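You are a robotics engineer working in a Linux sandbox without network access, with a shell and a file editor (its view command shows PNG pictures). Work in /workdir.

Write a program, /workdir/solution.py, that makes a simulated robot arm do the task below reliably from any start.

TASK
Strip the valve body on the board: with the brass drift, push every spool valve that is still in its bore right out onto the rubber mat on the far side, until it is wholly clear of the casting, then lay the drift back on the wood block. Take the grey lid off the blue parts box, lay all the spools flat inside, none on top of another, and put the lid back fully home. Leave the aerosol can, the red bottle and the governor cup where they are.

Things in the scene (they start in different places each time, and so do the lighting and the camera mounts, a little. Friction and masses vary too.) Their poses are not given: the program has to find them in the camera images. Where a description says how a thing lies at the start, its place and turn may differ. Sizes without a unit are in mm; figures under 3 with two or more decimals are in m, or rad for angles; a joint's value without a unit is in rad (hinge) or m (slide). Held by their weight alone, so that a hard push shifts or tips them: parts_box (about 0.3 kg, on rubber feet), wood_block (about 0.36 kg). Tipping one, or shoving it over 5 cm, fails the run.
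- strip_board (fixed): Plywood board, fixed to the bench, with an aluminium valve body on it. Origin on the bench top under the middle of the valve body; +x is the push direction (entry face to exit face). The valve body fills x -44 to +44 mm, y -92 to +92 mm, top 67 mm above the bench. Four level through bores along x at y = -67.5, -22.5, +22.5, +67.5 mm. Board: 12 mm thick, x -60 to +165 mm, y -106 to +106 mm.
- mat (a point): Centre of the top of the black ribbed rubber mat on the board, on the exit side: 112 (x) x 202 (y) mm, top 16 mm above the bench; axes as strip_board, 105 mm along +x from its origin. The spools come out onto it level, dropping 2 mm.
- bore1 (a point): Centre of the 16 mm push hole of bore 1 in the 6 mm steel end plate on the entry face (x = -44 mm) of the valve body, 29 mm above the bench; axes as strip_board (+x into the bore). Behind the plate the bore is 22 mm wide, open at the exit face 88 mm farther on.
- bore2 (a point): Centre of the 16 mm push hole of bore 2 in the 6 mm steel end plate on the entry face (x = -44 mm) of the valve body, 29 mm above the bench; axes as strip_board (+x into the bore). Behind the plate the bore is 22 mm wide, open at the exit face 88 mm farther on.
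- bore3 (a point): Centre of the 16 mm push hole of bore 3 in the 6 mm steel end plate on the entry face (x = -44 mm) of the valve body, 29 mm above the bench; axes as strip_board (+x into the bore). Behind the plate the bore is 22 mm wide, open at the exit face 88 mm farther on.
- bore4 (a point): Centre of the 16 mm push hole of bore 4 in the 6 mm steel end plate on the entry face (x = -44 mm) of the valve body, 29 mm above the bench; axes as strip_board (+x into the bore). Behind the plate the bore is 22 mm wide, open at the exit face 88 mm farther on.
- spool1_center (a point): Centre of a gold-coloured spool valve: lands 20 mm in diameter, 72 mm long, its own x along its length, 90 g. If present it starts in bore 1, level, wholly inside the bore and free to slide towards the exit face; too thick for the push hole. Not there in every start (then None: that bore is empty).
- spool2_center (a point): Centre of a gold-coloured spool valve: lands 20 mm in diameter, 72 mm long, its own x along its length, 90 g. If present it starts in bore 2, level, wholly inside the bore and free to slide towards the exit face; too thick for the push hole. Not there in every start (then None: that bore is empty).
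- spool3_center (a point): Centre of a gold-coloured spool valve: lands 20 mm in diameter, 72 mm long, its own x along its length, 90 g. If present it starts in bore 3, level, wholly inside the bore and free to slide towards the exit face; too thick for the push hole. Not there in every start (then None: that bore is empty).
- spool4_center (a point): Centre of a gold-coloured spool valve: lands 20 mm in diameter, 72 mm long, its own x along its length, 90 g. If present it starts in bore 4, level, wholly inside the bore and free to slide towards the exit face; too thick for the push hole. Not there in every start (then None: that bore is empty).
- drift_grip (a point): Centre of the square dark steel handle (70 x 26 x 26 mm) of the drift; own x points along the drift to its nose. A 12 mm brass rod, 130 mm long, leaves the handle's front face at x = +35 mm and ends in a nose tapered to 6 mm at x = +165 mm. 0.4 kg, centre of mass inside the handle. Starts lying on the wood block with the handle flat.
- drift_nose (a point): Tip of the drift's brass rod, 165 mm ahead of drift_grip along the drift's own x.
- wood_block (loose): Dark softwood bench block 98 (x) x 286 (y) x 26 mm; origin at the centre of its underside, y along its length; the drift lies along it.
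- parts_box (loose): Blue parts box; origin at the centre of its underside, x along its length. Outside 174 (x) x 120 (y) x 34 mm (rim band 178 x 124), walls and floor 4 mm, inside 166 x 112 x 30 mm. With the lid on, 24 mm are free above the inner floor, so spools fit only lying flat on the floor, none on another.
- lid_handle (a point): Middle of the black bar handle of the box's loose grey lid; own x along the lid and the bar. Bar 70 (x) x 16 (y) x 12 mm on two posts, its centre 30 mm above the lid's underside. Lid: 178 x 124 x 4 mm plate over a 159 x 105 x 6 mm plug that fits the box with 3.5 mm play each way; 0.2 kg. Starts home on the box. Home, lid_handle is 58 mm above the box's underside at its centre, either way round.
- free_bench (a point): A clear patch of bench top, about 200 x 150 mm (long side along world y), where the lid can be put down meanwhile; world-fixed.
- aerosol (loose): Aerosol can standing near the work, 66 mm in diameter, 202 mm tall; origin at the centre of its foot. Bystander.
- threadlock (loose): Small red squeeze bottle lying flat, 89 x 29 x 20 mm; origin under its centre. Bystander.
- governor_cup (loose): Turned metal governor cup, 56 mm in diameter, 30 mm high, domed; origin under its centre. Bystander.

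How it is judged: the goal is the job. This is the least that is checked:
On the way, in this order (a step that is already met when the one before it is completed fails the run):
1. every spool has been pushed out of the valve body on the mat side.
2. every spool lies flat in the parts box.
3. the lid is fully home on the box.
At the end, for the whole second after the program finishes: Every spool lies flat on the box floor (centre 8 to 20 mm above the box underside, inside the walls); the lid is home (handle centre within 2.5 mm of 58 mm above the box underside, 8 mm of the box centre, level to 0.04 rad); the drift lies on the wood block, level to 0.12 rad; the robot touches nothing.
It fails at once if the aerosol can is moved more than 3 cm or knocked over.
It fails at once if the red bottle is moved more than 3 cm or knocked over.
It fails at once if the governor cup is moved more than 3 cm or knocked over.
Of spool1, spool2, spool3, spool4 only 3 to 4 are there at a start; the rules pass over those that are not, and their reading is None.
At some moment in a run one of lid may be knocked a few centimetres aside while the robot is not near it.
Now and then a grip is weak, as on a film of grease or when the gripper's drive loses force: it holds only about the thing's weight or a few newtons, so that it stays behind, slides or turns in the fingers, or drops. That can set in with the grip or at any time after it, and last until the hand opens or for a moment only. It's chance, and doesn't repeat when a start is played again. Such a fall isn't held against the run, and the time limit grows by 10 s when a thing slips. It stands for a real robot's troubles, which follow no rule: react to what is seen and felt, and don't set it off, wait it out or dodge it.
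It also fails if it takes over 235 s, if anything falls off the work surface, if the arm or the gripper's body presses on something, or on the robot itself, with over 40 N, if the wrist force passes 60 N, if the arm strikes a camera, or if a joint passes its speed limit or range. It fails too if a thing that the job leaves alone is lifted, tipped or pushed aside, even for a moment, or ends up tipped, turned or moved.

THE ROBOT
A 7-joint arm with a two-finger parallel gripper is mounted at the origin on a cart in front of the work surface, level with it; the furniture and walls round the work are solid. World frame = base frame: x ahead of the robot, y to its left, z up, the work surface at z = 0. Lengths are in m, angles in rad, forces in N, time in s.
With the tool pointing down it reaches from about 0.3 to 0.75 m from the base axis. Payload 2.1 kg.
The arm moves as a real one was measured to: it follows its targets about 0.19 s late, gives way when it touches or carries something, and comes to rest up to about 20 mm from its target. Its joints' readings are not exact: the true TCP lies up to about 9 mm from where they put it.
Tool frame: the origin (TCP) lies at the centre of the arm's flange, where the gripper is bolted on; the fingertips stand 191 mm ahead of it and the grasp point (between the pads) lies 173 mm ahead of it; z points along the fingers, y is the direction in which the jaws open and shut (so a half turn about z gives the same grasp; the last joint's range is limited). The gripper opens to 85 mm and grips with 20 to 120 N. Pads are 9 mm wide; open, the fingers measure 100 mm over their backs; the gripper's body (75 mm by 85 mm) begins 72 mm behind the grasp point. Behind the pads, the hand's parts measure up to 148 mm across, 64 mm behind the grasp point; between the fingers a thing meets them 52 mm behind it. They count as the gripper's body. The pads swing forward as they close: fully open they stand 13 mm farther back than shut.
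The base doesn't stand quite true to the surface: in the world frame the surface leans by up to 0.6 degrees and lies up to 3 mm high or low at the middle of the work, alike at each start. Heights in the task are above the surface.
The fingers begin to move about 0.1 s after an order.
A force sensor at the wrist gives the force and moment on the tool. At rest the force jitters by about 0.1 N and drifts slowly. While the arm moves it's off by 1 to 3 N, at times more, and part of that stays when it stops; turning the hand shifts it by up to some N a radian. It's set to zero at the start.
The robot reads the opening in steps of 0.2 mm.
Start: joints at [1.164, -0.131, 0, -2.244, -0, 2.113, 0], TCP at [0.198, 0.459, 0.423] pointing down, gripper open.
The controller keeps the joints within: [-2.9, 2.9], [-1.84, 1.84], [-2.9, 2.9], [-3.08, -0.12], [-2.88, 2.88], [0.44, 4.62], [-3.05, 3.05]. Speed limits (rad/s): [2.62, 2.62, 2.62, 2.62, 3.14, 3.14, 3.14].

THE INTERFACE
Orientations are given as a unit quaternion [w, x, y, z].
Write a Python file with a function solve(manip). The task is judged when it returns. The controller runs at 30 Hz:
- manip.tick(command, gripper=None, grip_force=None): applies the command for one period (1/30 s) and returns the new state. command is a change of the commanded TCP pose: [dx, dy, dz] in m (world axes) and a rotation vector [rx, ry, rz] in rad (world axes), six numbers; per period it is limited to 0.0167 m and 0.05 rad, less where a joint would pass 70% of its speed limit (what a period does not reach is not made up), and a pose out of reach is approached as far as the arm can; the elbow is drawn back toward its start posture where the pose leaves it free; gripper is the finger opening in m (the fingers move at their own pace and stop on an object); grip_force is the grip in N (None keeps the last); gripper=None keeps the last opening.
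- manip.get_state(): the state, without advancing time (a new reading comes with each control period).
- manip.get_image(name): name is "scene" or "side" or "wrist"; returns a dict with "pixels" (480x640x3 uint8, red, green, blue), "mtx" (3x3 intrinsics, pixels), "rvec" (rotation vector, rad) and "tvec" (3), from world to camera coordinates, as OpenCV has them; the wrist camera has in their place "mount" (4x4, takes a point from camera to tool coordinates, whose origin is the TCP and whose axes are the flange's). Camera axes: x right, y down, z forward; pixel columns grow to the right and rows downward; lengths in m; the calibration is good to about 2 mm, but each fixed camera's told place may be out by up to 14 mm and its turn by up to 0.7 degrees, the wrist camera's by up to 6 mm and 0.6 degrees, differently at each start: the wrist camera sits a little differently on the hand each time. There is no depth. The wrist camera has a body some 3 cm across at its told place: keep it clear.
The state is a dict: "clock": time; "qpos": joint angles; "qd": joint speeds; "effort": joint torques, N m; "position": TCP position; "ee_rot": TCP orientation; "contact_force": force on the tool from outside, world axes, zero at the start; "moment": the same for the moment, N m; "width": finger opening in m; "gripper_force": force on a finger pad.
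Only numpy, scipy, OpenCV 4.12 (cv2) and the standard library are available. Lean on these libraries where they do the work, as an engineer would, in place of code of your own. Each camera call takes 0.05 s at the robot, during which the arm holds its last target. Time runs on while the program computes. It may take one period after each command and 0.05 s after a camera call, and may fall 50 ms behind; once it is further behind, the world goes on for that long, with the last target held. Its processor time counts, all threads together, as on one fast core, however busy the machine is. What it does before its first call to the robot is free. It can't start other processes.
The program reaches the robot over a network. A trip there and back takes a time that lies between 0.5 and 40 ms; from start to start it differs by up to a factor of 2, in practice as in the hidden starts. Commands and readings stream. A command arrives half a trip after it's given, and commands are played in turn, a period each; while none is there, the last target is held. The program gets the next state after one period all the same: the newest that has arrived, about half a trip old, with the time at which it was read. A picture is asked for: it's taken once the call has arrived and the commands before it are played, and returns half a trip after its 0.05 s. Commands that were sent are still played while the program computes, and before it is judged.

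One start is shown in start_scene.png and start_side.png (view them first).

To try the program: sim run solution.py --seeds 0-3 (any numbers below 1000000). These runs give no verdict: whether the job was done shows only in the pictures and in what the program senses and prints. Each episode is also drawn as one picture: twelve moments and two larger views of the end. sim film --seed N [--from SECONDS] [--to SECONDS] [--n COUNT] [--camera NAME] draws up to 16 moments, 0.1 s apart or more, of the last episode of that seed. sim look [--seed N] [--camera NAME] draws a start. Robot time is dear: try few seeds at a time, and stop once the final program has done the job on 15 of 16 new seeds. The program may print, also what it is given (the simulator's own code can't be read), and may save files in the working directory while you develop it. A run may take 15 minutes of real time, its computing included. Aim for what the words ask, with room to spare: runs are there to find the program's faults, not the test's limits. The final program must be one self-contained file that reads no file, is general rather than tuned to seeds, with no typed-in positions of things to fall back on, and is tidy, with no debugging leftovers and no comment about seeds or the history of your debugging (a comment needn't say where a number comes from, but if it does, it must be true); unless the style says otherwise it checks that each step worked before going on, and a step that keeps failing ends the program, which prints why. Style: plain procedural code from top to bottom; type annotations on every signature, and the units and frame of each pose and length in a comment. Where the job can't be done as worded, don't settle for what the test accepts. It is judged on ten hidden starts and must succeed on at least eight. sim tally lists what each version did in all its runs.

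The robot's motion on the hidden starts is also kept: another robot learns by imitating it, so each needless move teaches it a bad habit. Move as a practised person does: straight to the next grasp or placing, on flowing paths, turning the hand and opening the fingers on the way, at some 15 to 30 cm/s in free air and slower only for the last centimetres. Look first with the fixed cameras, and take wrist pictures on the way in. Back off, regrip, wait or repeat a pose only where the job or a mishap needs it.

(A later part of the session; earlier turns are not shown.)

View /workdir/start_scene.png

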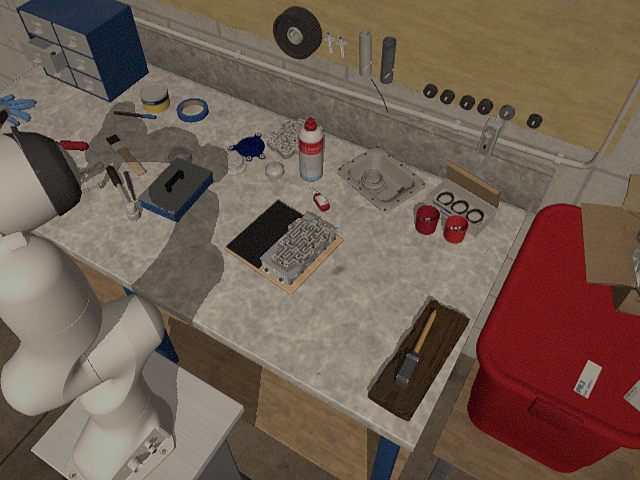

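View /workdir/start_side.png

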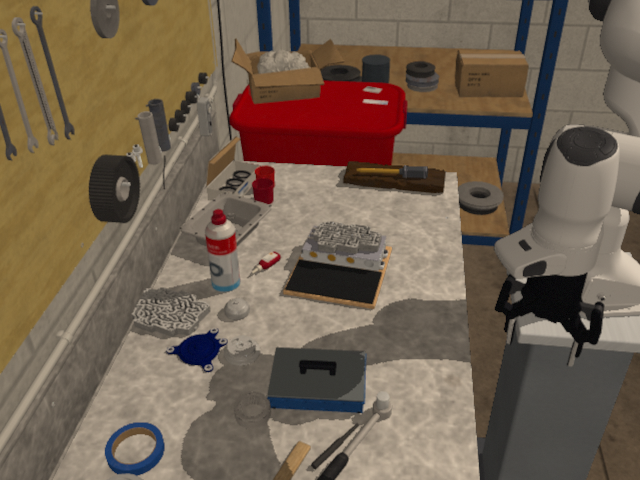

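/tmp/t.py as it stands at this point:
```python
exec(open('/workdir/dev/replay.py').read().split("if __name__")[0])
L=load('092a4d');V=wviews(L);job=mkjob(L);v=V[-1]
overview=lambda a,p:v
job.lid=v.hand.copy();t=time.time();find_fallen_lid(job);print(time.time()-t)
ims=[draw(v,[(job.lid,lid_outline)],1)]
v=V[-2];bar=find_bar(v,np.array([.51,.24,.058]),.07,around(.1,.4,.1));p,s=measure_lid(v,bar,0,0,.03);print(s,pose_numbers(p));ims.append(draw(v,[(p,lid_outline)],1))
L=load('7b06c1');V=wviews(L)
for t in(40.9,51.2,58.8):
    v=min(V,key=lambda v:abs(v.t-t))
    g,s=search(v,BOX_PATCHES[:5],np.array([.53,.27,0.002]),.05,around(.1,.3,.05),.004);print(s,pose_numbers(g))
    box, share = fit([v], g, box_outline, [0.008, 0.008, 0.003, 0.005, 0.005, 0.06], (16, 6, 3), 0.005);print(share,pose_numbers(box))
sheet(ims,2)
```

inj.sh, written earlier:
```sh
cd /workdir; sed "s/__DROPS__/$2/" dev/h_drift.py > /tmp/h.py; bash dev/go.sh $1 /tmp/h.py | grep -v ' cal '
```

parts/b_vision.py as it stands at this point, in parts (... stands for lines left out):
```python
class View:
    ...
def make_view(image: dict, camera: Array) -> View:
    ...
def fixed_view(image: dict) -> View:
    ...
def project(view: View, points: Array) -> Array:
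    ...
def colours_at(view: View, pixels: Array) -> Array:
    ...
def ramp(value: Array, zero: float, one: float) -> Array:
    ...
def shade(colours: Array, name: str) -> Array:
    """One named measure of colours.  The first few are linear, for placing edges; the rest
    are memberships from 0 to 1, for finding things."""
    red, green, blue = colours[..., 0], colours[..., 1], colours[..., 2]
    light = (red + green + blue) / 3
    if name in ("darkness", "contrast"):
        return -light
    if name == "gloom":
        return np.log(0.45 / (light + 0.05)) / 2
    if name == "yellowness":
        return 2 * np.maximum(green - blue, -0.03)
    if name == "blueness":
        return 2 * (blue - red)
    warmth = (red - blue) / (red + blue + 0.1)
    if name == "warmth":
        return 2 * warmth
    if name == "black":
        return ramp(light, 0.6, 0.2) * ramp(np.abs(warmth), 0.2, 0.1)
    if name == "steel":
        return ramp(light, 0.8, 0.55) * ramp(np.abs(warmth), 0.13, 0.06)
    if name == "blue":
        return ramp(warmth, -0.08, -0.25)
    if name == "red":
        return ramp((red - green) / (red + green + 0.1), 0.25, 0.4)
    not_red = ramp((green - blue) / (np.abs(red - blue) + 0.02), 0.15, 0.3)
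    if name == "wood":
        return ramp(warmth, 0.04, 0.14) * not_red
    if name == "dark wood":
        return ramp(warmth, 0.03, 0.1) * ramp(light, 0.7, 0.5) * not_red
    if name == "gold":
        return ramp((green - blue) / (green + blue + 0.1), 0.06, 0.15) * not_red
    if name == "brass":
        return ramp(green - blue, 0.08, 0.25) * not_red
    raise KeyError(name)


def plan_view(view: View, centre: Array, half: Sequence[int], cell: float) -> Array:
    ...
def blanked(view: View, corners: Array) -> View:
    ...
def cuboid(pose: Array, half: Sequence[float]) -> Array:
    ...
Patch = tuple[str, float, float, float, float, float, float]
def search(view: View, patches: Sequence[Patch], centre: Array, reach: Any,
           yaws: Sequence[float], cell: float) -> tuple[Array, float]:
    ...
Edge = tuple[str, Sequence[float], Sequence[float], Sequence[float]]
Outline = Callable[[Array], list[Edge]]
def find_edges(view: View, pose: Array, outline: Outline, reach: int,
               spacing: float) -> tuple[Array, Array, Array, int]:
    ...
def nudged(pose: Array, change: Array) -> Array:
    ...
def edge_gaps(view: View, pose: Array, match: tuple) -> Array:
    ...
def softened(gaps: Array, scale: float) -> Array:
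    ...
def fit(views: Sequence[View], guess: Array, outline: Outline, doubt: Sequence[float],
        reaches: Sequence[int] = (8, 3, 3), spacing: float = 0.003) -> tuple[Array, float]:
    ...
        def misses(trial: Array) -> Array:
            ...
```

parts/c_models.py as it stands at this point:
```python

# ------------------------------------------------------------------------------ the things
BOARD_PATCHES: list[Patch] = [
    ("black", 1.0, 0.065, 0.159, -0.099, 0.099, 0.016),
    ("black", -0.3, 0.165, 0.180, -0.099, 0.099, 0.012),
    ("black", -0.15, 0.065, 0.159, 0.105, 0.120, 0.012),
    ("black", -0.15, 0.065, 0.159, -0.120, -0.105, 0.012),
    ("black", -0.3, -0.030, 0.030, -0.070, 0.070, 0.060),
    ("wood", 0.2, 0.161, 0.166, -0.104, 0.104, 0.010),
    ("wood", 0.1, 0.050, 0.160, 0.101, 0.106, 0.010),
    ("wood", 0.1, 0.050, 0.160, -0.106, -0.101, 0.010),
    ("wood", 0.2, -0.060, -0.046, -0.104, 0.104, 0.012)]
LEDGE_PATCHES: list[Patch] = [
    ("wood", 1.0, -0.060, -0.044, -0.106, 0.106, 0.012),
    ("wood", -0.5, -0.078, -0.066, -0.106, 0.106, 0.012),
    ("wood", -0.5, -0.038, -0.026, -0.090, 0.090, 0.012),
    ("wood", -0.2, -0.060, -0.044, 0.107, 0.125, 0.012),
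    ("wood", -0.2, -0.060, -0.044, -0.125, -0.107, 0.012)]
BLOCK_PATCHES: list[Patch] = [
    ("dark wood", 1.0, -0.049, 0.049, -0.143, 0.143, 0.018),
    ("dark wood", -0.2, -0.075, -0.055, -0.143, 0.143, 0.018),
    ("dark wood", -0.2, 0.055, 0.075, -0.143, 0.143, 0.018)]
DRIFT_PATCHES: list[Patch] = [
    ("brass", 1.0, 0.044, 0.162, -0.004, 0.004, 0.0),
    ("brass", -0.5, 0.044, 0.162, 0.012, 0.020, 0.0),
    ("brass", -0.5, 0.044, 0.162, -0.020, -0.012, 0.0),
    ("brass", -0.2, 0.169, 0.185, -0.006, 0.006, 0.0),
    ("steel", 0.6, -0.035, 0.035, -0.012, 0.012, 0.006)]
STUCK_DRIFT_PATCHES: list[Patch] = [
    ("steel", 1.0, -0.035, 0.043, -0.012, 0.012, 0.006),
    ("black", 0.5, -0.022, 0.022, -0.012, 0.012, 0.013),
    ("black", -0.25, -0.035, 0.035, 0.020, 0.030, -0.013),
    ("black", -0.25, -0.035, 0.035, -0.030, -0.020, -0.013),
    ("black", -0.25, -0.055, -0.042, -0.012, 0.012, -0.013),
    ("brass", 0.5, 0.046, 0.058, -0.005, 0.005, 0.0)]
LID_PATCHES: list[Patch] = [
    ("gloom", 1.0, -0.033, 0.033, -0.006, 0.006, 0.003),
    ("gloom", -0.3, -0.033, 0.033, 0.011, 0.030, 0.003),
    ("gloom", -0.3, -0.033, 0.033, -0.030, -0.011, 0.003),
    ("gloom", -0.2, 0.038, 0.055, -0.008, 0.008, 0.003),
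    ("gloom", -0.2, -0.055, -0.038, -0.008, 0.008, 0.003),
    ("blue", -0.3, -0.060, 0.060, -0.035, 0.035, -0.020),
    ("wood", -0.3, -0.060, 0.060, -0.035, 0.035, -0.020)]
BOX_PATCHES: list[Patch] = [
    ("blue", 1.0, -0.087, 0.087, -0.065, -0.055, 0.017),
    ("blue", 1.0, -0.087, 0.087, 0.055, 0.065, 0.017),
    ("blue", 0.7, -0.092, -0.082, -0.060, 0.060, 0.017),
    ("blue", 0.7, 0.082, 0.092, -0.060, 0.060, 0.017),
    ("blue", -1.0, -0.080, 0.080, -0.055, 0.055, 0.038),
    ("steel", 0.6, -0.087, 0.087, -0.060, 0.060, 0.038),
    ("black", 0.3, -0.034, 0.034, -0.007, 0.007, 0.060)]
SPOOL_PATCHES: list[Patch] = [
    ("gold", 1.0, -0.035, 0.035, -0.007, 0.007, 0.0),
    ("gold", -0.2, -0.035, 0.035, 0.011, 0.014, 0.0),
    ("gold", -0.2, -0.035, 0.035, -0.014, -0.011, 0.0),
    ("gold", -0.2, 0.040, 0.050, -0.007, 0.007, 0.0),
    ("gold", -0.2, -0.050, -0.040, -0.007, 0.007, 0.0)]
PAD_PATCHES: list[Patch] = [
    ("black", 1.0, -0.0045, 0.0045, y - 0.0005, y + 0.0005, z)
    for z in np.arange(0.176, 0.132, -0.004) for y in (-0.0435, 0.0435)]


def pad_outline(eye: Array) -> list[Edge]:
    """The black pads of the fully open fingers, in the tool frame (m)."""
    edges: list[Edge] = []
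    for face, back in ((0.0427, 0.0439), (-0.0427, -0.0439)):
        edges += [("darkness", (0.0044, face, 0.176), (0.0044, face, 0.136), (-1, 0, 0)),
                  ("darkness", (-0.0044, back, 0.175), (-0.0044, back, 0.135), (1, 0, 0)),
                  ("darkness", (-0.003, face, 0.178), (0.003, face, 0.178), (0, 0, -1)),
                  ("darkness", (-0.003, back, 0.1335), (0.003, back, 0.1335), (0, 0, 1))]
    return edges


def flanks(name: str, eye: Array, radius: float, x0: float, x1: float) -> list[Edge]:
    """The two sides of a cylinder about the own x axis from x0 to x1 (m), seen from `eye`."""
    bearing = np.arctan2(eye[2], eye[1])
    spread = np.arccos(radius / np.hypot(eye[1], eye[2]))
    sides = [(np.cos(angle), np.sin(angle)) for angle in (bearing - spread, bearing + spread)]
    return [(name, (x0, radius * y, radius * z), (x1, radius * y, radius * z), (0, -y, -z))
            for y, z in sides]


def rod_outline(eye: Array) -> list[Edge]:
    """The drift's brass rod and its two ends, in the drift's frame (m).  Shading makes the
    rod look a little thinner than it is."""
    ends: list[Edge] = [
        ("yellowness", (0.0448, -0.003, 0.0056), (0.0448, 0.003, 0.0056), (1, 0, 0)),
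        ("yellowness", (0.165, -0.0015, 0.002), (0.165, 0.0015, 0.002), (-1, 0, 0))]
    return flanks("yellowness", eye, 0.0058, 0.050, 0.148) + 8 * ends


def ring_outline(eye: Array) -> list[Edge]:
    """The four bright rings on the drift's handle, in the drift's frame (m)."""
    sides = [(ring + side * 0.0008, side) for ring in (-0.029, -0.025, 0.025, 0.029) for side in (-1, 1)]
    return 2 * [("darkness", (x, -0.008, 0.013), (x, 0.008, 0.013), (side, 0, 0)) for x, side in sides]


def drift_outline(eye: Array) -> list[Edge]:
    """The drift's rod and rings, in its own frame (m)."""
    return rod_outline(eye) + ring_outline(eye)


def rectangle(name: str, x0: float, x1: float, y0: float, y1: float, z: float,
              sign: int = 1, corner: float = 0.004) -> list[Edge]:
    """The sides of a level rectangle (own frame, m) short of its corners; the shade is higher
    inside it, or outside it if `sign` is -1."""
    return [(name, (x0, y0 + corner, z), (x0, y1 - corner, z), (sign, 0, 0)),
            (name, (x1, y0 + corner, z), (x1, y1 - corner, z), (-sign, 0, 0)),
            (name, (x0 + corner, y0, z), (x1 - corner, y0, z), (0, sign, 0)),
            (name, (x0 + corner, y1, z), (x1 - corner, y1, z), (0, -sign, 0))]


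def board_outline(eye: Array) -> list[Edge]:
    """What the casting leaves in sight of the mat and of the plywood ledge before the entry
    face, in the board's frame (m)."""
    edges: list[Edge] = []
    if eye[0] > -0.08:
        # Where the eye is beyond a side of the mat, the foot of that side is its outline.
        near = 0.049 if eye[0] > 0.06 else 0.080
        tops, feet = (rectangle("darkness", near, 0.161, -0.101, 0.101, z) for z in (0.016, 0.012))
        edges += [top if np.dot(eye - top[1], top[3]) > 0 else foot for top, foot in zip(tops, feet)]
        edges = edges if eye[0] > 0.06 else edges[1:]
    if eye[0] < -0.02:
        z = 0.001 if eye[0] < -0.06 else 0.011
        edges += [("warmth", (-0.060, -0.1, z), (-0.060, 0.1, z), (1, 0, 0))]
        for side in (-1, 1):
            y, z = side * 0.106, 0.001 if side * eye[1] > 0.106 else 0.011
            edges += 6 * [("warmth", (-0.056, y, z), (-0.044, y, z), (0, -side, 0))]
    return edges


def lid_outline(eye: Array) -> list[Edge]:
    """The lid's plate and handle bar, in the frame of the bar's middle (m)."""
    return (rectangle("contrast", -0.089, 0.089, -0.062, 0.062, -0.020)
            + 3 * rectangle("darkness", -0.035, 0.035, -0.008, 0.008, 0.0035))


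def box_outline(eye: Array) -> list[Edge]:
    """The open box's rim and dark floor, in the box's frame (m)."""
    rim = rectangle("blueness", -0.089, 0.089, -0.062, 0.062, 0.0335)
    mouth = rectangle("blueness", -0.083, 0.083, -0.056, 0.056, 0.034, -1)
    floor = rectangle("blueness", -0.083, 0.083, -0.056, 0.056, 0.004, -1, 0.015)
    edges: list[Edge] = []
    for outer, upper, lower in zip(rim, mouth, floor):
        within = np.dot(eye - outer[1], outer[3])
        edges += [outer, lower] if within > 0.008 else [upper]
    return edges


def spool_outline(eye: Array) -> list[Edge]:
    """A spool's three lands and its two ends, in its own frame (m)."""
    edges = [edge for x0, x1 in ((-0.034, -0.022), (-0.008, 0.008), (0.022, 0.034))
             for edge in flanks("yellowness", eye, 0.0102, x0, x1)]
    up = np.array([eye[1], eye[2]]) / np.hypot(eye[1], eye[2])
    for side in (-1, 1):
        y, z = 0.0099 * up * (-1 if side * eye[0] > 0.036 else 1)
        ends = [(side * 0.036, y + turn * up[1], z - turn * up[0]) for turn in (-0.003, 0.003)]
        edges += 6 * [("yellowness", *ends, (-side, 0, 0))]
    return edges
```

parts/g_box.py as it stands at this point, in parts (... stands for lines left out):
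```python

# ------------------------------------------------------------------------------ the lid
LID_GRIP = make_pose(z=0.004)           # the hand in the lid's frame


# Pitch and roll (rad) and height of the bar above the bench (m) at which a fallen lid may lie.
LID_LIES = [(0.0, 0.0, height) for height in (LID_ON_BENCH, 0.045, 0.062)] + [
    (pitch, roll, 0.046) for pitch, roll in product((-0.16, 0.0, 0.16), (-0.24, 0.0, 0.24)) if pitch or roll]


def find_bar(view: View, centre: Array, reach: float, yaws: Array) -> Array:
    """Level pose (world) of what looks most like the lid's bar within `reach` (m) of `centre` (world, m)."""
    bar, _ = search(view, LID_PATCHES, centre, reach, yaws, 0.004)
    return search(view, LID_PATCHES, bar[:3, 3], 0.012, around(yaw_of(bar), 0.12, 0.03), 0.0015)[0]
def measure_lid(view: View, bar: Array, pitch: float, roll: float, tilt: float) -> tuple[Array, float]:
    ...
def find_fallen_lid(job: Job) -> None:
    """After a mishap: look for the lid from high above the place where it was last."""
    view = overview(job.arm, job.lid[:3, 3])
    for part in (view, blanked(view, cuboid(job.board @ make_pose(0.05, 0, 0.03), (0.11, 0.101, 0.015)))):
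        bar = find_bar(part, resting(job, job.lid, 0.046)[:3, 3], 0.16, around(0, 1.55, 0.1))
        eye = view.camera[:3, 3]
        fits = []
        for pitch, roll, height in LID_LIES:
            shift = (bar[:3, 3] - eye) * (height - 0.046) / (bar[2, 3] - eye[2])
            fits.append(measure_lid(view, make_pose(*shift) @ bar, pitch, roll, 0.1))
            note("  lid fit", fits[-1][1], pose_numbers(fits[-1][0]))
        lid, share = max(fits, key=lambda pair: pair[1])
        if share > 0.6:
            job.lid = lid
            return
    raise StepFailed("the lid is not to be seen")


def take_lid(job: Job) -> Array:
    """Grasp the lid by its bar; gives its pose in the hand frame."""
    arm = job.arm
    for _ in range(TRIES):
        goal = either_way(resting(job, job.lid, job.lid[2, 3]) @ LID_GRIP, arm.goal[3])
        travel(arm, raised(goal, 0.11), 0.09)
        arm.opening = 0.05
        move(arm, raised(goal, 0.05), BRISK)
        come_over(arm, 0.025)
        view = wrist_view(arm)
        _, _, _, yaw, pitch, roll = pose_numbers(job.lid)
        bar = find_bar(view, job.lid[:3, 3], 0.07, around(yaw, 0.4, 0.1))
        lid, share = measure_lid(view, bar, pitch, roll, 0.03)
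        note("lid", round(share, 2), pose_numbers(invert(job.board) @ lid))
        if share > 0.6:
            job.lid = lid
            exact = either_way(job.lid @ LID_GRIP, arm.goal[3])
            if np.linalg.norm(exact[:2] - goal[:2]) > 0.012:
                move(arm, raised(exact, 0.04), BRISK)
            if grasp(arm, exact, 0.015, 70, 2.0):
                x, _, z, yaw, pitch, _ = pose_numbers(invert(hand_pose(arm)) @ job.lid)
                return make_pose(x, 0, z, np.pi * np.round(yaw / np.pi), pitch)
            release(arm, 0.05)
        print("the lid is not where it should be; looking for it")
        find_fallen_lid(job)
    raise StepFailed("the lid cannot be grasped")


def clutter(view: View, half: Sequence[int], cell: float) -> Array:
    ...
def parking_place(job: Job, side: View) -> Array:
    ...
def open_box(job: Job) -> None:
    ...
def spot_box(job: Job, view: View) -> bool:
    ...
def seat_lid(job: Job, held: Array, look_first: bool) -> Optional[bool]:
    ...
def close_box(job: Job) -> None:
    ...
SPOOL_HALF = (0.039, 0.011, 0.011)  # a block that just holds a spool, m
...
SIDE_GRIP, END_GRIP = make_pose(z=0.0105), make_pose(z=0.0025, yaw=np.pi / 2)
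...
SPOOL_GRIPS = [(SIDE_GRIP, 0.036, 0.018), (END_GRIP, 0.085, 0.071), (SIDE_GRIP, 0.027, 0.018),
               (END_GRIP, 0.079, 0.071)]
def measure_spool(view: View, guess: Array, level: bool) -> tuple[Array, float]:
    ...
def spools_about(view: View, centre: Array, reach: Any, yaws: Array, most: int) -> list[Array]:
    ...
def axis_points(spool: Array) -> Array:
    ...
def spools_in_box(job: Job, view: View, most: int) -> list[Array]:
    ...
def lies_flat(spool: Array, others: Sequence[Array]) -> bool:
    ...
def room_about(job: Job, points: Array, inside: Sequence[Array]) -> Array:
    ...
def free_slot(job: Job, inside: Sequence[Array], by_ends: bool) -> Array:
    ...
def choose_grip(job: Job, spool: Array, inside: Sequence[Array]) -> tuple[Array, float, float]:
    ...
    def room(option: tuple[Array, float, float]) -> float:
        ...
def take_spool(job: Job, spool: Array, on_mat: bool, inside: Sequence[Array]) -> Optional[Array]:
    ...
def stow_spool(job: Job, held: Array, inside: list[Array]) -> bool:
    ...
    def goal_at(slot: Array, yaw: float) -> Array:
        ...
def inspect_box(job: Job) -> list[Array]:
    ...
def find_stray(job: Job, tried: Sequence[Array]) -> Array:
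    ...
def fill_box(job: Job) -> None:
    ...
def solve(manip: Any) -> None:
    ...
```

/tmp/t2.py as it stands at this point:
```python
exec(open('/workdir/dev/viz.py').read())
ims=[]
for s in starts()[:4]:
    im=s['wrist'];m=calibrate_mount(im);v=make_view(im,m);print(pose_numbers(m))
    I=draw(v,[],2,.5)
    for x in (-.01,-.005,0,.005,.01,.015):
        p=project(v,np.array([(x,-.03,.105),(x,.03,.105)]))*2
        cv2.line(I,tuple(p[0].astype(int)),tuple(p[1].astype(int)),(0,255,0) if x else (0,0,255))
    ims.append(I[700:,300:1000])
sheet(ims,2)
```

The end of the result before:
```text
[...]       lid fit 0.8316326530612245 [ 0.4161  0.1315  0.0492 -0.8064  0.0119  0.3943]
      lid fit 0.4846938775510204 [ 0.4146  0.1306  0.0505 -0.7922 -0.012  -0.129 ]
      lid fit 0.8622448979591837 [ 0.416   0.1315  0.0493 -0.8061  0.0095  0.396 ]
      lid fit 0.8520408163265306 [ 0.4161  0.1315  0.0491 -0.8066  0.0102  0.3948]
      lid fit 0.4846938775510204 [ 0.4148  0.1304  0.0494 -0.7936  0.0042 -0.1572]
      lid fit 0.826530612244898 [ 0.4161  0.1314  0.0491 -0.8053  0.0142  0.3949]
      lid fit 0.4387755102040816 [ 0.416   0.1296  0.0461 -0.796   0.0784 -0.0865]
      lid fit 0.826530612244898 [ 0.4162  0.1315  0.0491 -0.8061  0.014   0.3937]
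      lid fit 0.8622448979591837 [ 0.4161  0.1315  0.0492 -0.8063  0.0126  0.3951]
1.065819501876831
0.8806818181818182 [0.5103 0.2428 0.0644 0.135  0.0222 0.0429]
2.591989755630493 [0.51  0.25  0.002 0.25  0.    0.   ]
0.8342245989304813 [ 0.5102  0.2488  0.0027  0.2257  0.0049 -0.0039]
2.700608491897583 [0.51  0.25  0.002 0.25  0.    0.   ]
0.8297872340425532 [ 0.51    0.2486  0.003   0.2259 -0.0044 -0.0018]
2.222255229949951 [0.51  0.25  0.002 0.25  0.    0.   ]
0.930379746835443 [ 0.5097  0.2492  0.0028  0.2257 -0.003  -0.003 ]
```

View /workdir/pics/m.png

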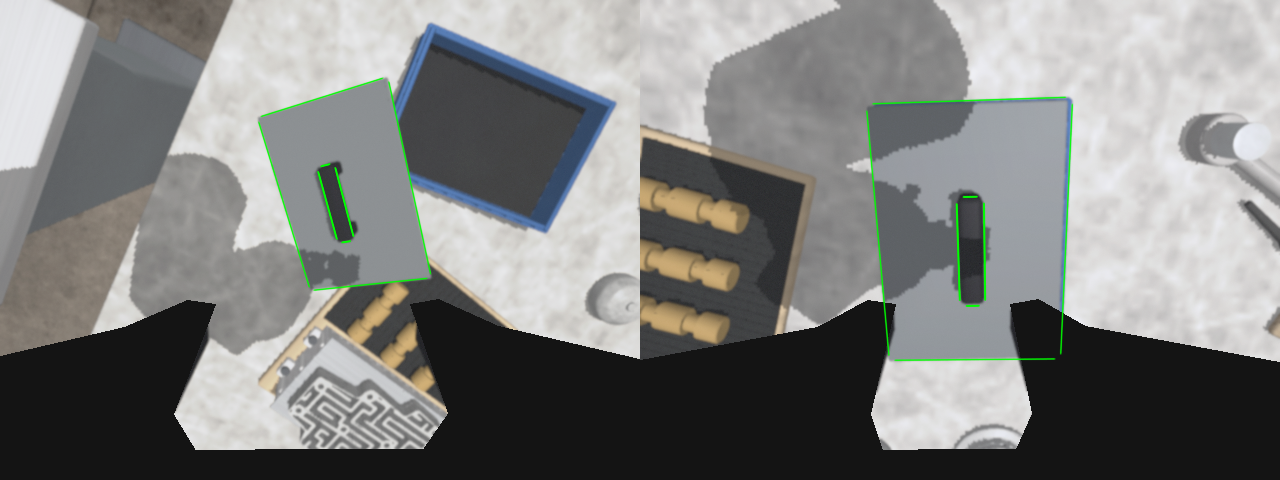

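```bash
cd /workdir; export OPENBLAS_NUM_THREADS=1; python3 - <<'E'
exec(open('dev/ed.py').read())
ed('b_vision.py','if name in ("darkness", "contrast"):','if name == "darkness":',
'''    if name == "black":''','''    if name == "contrast":
        return -light - 0.6 * ramp(warmth, -0.08, -0.35)
    if name == "black":''')
ed('c_models.py','def board_outline','''def slab(eye: Array, x0: float, x1: float, y0: float, y1: float, top: float, foot: float) -> list[Edge]:
    """The outline of a dark slab (own frame, m): the foot of the sides that face `eye`, the top
    of the others."""
    tops, feet = (rectangle("darkness", x0, x1, y0, y1, z) for z in (top, foot))
    return [upper if np.dot(eye - upper[1], upper[3]) > 0 else lower for upper, lower in zip(tops, feet)]


def board_outline''',
('        # Where the eye is beyond','        edges = edges if'),'''        edges += slab(eye, 0.049 if eye[0] > 0.06 else 0.080, 0.161, -0.101, 0.101, 0.016, 0.012)
''','3 * rectangle("darkness", -0.035, 0.035, -0.008, 0.008, 0.0035))','3 * slab(eye, -0.035, 0.035, -0.008, 0.008, 0.0035, -0.0035))')
ed('g_box.py','product((-0.16, 0.0, 0.16), (-0.24, 0.0, 0.24)) if pitch or roll]','((-0.2, 0), (0.2, 0), (0, -0.25), (0, 0.25))]')
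E
cat > /tmp/t.py <<'E'
exec(open('/workdir/dev/viz.py').read())
ims=[]
for h,ts in (('092a4d',(49.8,)),('7b06c1',(31.5,60.3,67)),('6fe5d1',(28.5,51.7,57.5)),('f6c592',(31.9,91.8,97.9))):
    L=load(h);V=wviews(L)
    for t in ts:
        v=min(V,key=lambda v:abs(v.t-t));c=v.hand[:3,3].copy();c[2]=.031 if t in(60.3,51.7,91.8) else .06
        bar=find_bar(v,c,.07,around(0,1.55,.1));p,s=measure_lid(v,bar,0,0,.03);print(h,t,round(s,2),pose_numbers(p))
        ims.append(dots(draw(v,[],2),v,p,lid_outline,2)[100:800,300:950])
sheet(ims,4)
E
python3 /tmp/t.py
```

View /workdir/pics/m.png

```text
092a4d 49.8 0.96 [0.511  0.2429 0.0599 0.1353 0.0011 0.014 ]
7b06c1 31.5 0.9 [ 0.5102  0.2485  0.0617  0.2269 -0.0025  0.0025]
7b06c1 60.3 0.77 [ 0.298   0.4087  0.0338  1.5617 -0.0036 -0.0027]
7b06c1 67 0.94 [ 0.51    0.2497  0.0612  0.224  -0.0043  0.0074]
6fe5d1 28.5 0.96 [ 0.5439  0.3042  0.0611 -0.1892 -0.0107  0.0082]
6fe5d1 51.7 0.93 [ 0.357   0.2618  0.0321  1.5714 -0.0038 -0.0022]
6fe5d1 57.5 0.92 [ 0.5487  0.3052  0.0609 -0.193   0.0014  0.0059]
f6c592 31.9 0.9 [ 0.5484  0.2648  0.0619 -0.1257 -0.0223  0.0194]
f6c592 91.8 0.84 [ 0.3953  0.2166  0.0333 -1.5636  0.0045  0.0135]
f6c592 97.9 0.95 [ 0.5512  0.264   0.0622 -0.1164 -0.0161  0.0171]
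```

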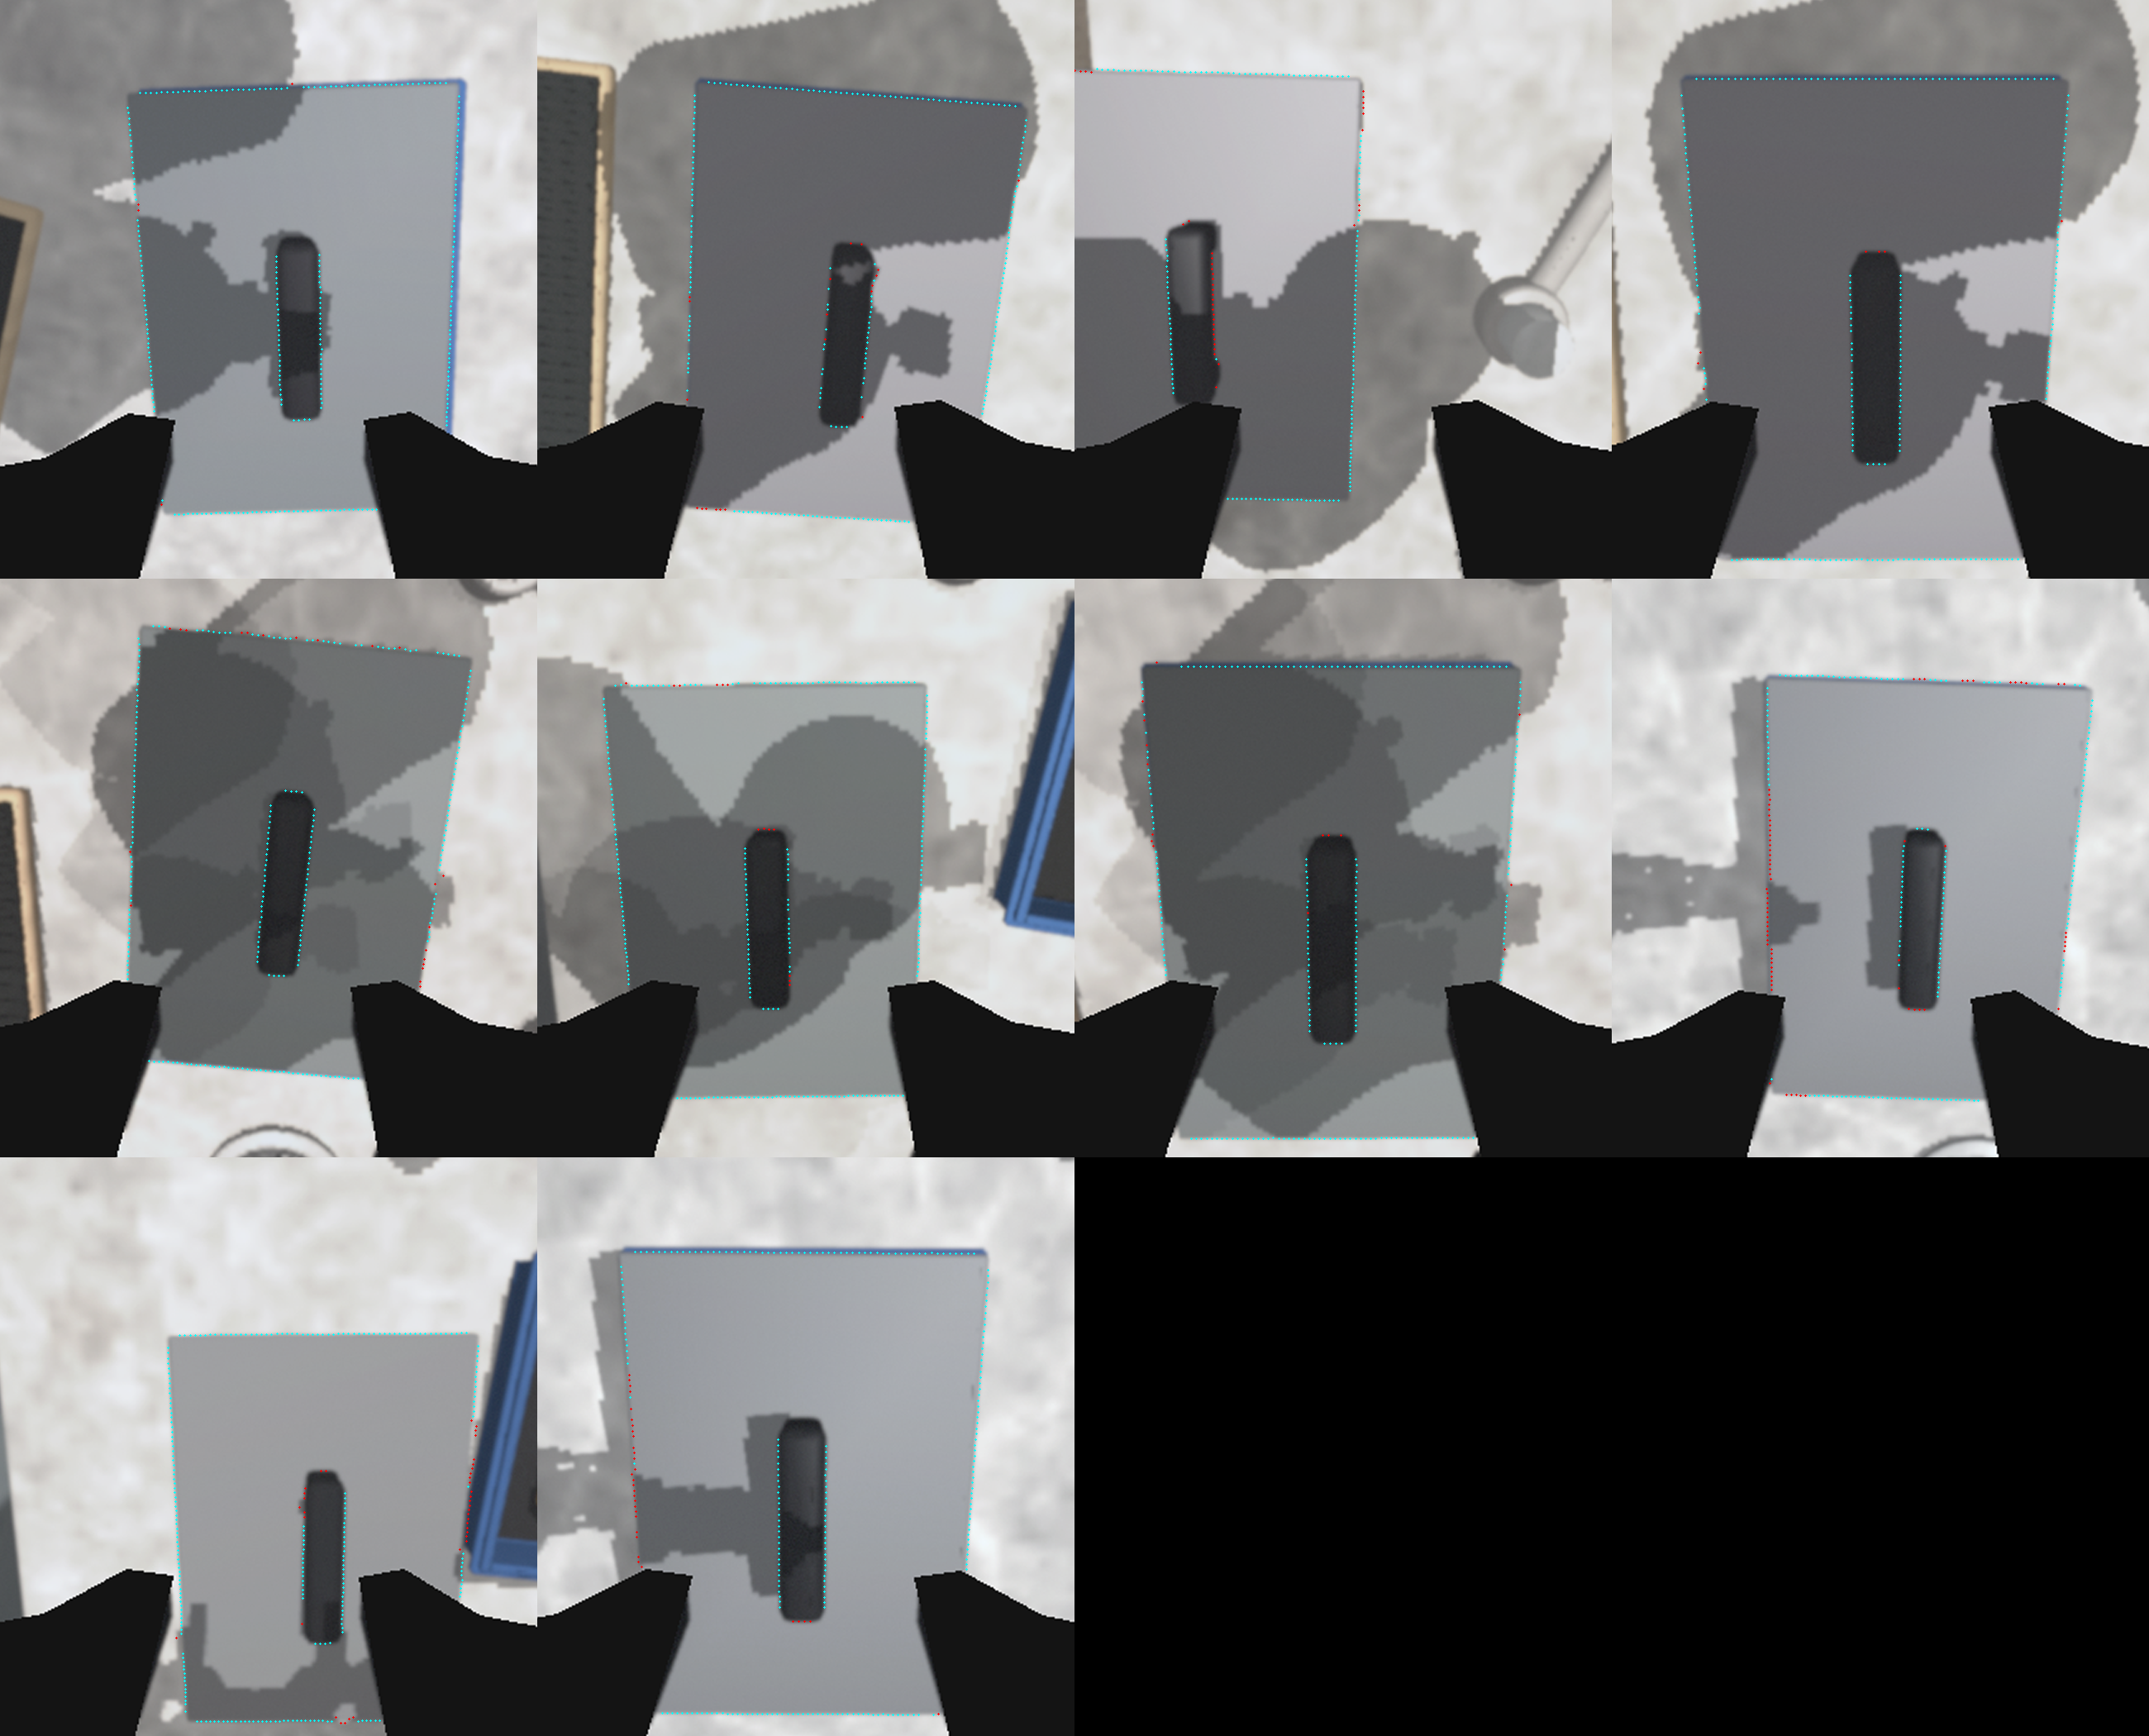

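```bash
cd /workdir; export OPENBLAS_NUM_THREADS=1; python3 - <<'E'
exec(open('dev/ed.py').read())
ed('g_box.py','''            job.lid = lid
            exact =''','''            job.lid = lid if lid[2, 2] < np.cos(0.04) else resting(job, lid, (invert(job.board) @ lid)[2, 3])
            exact =''')
E
bash dev/inj.sh 4 '{(3.9,1):1.7,(2.0,1):1.2,(0.9,1):0.75,(0.9,4):1.05,(2.0,3):1.5}' | grep -v rings
```

```text
seed 4: ran (94.37 s, 2.83 s of it while the program computed)
  peaks (forces smoothed over 0.04 s; joint_speed as a share of its limit): {'wrist_N': 14.86, 'joint_speed': 0.47}
  printed:
    0 bores [0.62 0.66 0.65 0.63]
    3.5 sight 1.0 [ -5.6445 -26.6584   2.3195  24.8262  -0.7403  -3.472 ]
    3.7 sight 1.0 [-1.4033  4.1526  1.4655  6.8595 -0.3973 -1.0528]
    4.5 drift high 0.847457627118644 [ 0.5065 -0.2848  0.0391  2.9782  0.0046 -0.0019]
    4.9 drift low 0.9915254237288136 [-0.2641 -0.003   0.0387  1.5598 -0.0001 -0.    ]
    6.2 grasp 0.021442000000000003 [ 1.2969 -0.1054  1.8496]
    6.2 held 0.9642857142857143 [-0.0162 -0.     -0.0093  0.0023 -0.0033 -0.    ]
    the drift slipped
    looking for the drift
    9.8 block 0.9028788208961487 0.9028788208961487 [-0.0004 -0.005   0.      0.     -0.0008 -0.0051]
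    9.8 stuck 0.8457314372062683 [-0.2181  0.0291  0.0223  0.06    0.0021  0.0049]
    9.8 fallen 1.1296383142471313 [ 0.4859 -0.2209  0.0244  1.9784  0.      0.    ]
    9.8   fit 0.8220338983050848 [-0.2048  0.0316  0.0072  0.509   0.0516  0.005 ]
    9.8   fit 0.7796610169491526 [-0.2047  0.0319  0.012   0.5076  0.0793  0.0047]
    9.8   fit 0.635593220338983 [-0.2027  0.0337  0.0348  0.513  -0.0613  0.0054]
    9.8   fit 0.5677966101694916 [-0.2031  0.0343  0.0596  0.5048  0.2144  0.0043]
    11.3 drift high 0.7372881355932204 [ 0.4809 -0.2206  0.0168  1.9299  0.0687 -0.0003]
    11.7 drift low 0.8220338983050848 [-0.2056  0.0321  0.0219  0.5078  0.0956  0.005 ]
    13.4 grasp 0.022801000000000002 [-0.3193  0.1431  1.1571]
    13.4 held 0.6216216216216216 [-0.0182  0.0007 -0.009   0.0028 -0.0009 -0.    ]
    15.9 down [-0.1898  1.2018  1.3221] [-1.1874 -1.4214  0.4185]
    16.8 laid 0.5714285714285714 [-0.0009  0.0019  0.002   0.028   0.0014  0.    ]
    looking for the drift
    18.5 block 0.8020386695861816 0.8020386695861816 [-0.0004 -0.005   0.      0.     -0.0008 -0.0051]
    18.5 stuck 0.37943002581596375 [-0.1101  0.0971  0.0224  0.03    0.0022  0.0049]
    18.5 fallen 0.9806116819381714 [ 0.4719 -0.2956  0.0243 -2.9816  0.      0.    ]
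    18.5   fit 0.8983050847457628 [-0.2858  0.033   0.0294  1.8506 -0.1263  0.0003]
    18.5   fit 0.9491525423728814 [-0.2854  0.0329  0.0395  1.8538 -0.0135  0.0004]
    18.5   fit 0.9152542372881356 [-0.2854  0.0329  0.0404  1.8542 -0.0046  0.0008]
    18.5   fit 0.6949152542372882 [-0.2861  0.0376  0.0633  1.8512 -0.0048  0.0007]
    19.9 drift high 0.8983050847457628 [ 0.4673 -0.2994  0.0383 -3.0089  0.005  -0.0009]
    20.4 drift low 1.0 [-0.2852  0.0336  0.0389  1.8538 -0.0003  0.    ]
    21.8 grasp 0.021593 [ 0.2129 -1.8631  1.4499]
    21.8 held 1.0 [-0.0181 -0.0003 -0.0088  0.0133  0.0007  0.    ]
    24.4 sight 0.91 [-1.9034  1.8053 -2.4693  0.6587 -0.2573  0.7078]
    24.4 pitches [0.0854 0.0854 0.0854 0.025  0.025  0.025 ]
    27.6 push [0.0675 0.0293] 0.09534595317332857 [-0.2283 -0.6573  0.541 ] [ 0.0008  0.0013 -0.0013]
    31.5 push [0.0225 0.0293] 0.09548736098569778 [-0.0537  0.1688  0.231 ] [ 0.0007  0.0006 -0.0011]
    35.4 push [-0.0225  0.0293] 0.09582899067108618 [-0.6432 -0.5055 -0.5073] [-0.      0.0004 -0.0012]
    39.2 push [-0.0675  0.0293] 0.09514276846707258 [-0.8154  0.0849  1.0866] [ 0.      0.0004 -0.0008]
    43.2 down [-0.3239  1.311   2.0815] [-1.059  -1.6267 -0.7777]
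    44.1 laid 1.0 [ 0.001  -0.0009  0.0022 -0.0091 -0.0045  0.    ]
    46.8 lid 0.99 [ 0.2784  0.1119  0.0596 -1.5813  0.0006  0.0096]
    48.4 grasp 0.012684 [0.0225 0.4874 1.3171]
    48.4 park 0.3378869668600316 [0.355  0.07   0.     1.5708 0.     0.    ]
    50.1 stopped [ 0.6283 -2.0826  0.9351] 0.08304227791079001
    50.1 down [16.896  24.8308 82.0423] [ 0.6283 -2.0826  0.9351]
    the lid slipped; looking for it
    51.2   lid fit 0.9744897959183674 [ 0.3732  0.1402  0.0407 -0.7963 -0.0761  0.0364]
    51.2   lid fit 0.9744897959183674 [ 0.3732  0.1402  0.0408 -0.7963 -0.0764  0.0365]
    51.2   lid fit 0.9795918367346939 [ 0.3732  0.1402  0.041  -0.7963 -0.0766  0.0367]
    51.2   lid fit 0.9744897959183674 [ 0.3732  0.1402  0.0408 -0.7963 -0.0775  0.0365]
    51.2   lid fit 0.9489795918367347 [ 0.3733  0.1401  0.0409 -0.7963 -0.0728  0.0363]
    51.2   lid fit 0.9693877551020408 [ 0.3733  0.1402  0.0408 -0.7962 -0.076   0.0353]
    51.2   lid fit 0.9795918367346939 [ 0.3732  0.1402  0.0408 -0.7964 -0.0765  0.0375]
    52.5 lid 0.91 [ 0.1338  0.1891  0.0392 -2.218  -0.0826  0.0286]
    54.1 grasp 0.012835000000000001 [-1.0037  0.2326  0.1882]
    56.4 down [-0.663   0.2543  1.6024] [ 1.2186 -1.0346 -0.2815]
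    58.5 sight 0.86 [ 0.0863  1.8451 -0.5016  1.9261 -6.4053  3.3391]
    58.5 spool 0.96 [ 0.0903 -0.0672  0.0259  0.0245  0.0023 -0.    ]
    59.7 grasp 0.01661 [0.2776 0.0354 1.2449]
    a spool slipped
    61.9 box 0.82 [ 0.4738  0.2685  0.0031 -0.1601 -0.0004  0.0055]
    61.9 in box
    63.1 sight 0.9 [ 0.2872  0.135  -0.6258  0.6895 -4.9301  0.8526]
    63.1 spool 1.0 [ 0.0906 -0.0219  0.0258  0.021   0.0038 -0.002 ]
    64.5 grasp 0.01661 [-0.36    0.1946  2.1243]
    65.8 box 0.73 [ 0.4747  0.2685  0.002  -0.1608  0.0037  0.0036]
    66.9 down [-0.4805  0.1979  1.7897] [-0.0707 -0.8146 -0.0837]
    68.6 sight 0.93 [-0.5668  0.1567 -0.7163  0.2891 -5.4943 -3.846 ]
    68.6 spool 1.0 [ 0.0899  0.023   0.0257  0.0197  0.0041 -0.0018]
    70.0 grasp 0.01661 [-0.0828  0.4878  2.2269]
    71.3 box 0.8 [ 0.4756  0.2682  0.0025 -0.1625  0.0012  0.0039]
    71.3 in box (array([0.05 , 0.   , 0.015, 1.559, 0.068]), 0.86)
    72.4 down [-0.3237 -0.3334  1.8848] [ 0.1866  0.0457 -0.5658]
    74.1 sight 0.89 [-0.049   0.1355 -0.2566  0.2497 -4.4339 -8.1573]
    74.1 spool 1.0 [ 0.09    0.0677  0.0257  0.0182  0.0046 -0.0004]
    75.4 grasp 0.01661 [-0.0093  0.5272  2.2918]
    76.7 box 0.83 [ 0.4759  0.2684  0.0033 -0.1641 -0.0018  0.0054]
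    76.7 in box (array([ 0.017,  0.001,  0.015, -1.577, -0.019]), 0.72) (array([ 0.053,  0.   ,  0.015, -1.581, -0.039]), 0.94)
    77.1 stopped [ 2.0922 -0.2507  0.6384] 0.05018970311506688
    77.1 down [ -0.4152 -12.768   49.1897] [ 2.0922 -0.2507  0.6384]
    a spool slipped
    78.0 box 0.97 [ 0.4761  0.2662  0.0044 -0.1632 -0.0011  0.0083]
    78.0 in box (array([-0.023, -0.016,  0.015, -1.516, -0.032]), 1.0) (array([ 0.018, -0.001,  0.009, -1.573, -0.008]), 1.0) (array([ 0.054, -0.001,  0.012, -1.57 , -0.   ]), 1.0)
    a spool is missing; looking for it
    78.0 stray scene 0.8163211941719055 [0.536 0.16  0.016 0.9   0.    0.   ]
    79.1 spool 0.6 [ 0.1747  0.0377  0.0072 -0.4761  0.0159 -0.0038]
    80.6 stopped [-6.3973 -0.769  11.3251] 0.013913898654383233
    a spool is missing; looking for it
    80.8 stray scene 0.27726179361343384 [ 0.524 -0.276  0.016 -0.3    0.     0.   ]
    80.8 stray side 0.022183556109666824 [ 0.548  0.108  0.016 -0.5    0.     0.   ]
    82.5 stray wrist 0.6 [ 0.5308  0.1551  0.0029  0.9907  0.0476 -0.0005]
    83.7 stray wrist 0.8 [0.5351 0.1575 0.0127 1.0704 0.0447 0.0013]
    85.2 spool 0.66 [ 0.1752  0.0373  0.0075 -0.4316  0.0107 -0.0035]
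    86.6 stopped [-5.2129 -1.8683 11.1616] 0.013644496058017333
    a spool is missing; looking for it
    86.8 stray scene 0.2640686631202698 [ 0.524 -0.28   0.016 -0.3    0.     0.   ]
    86.8 stray side 0.010179420933127403 [ 0.308 -0.244  0.016 -0.3    0.     0.   ]
    88.5 stray wrist 0.68 [ 0.5305  0.1542  0.0008  0.9945  0.0548 -0.0005]
    89.7 stray wrist 0.7 [0.535  0.1582 0.0169 1.0423 0.0181 0.0003]
    91.2 stray wrist 0.68 [ 0.531   0.1581  0.0182  0.9456  0.0082 -0.0003]
    stopped: a spool fell and no camera sees it
    log bebca3
seed 4 drawn, picture: /workdir/pics/film_21_4.png
1 run
```

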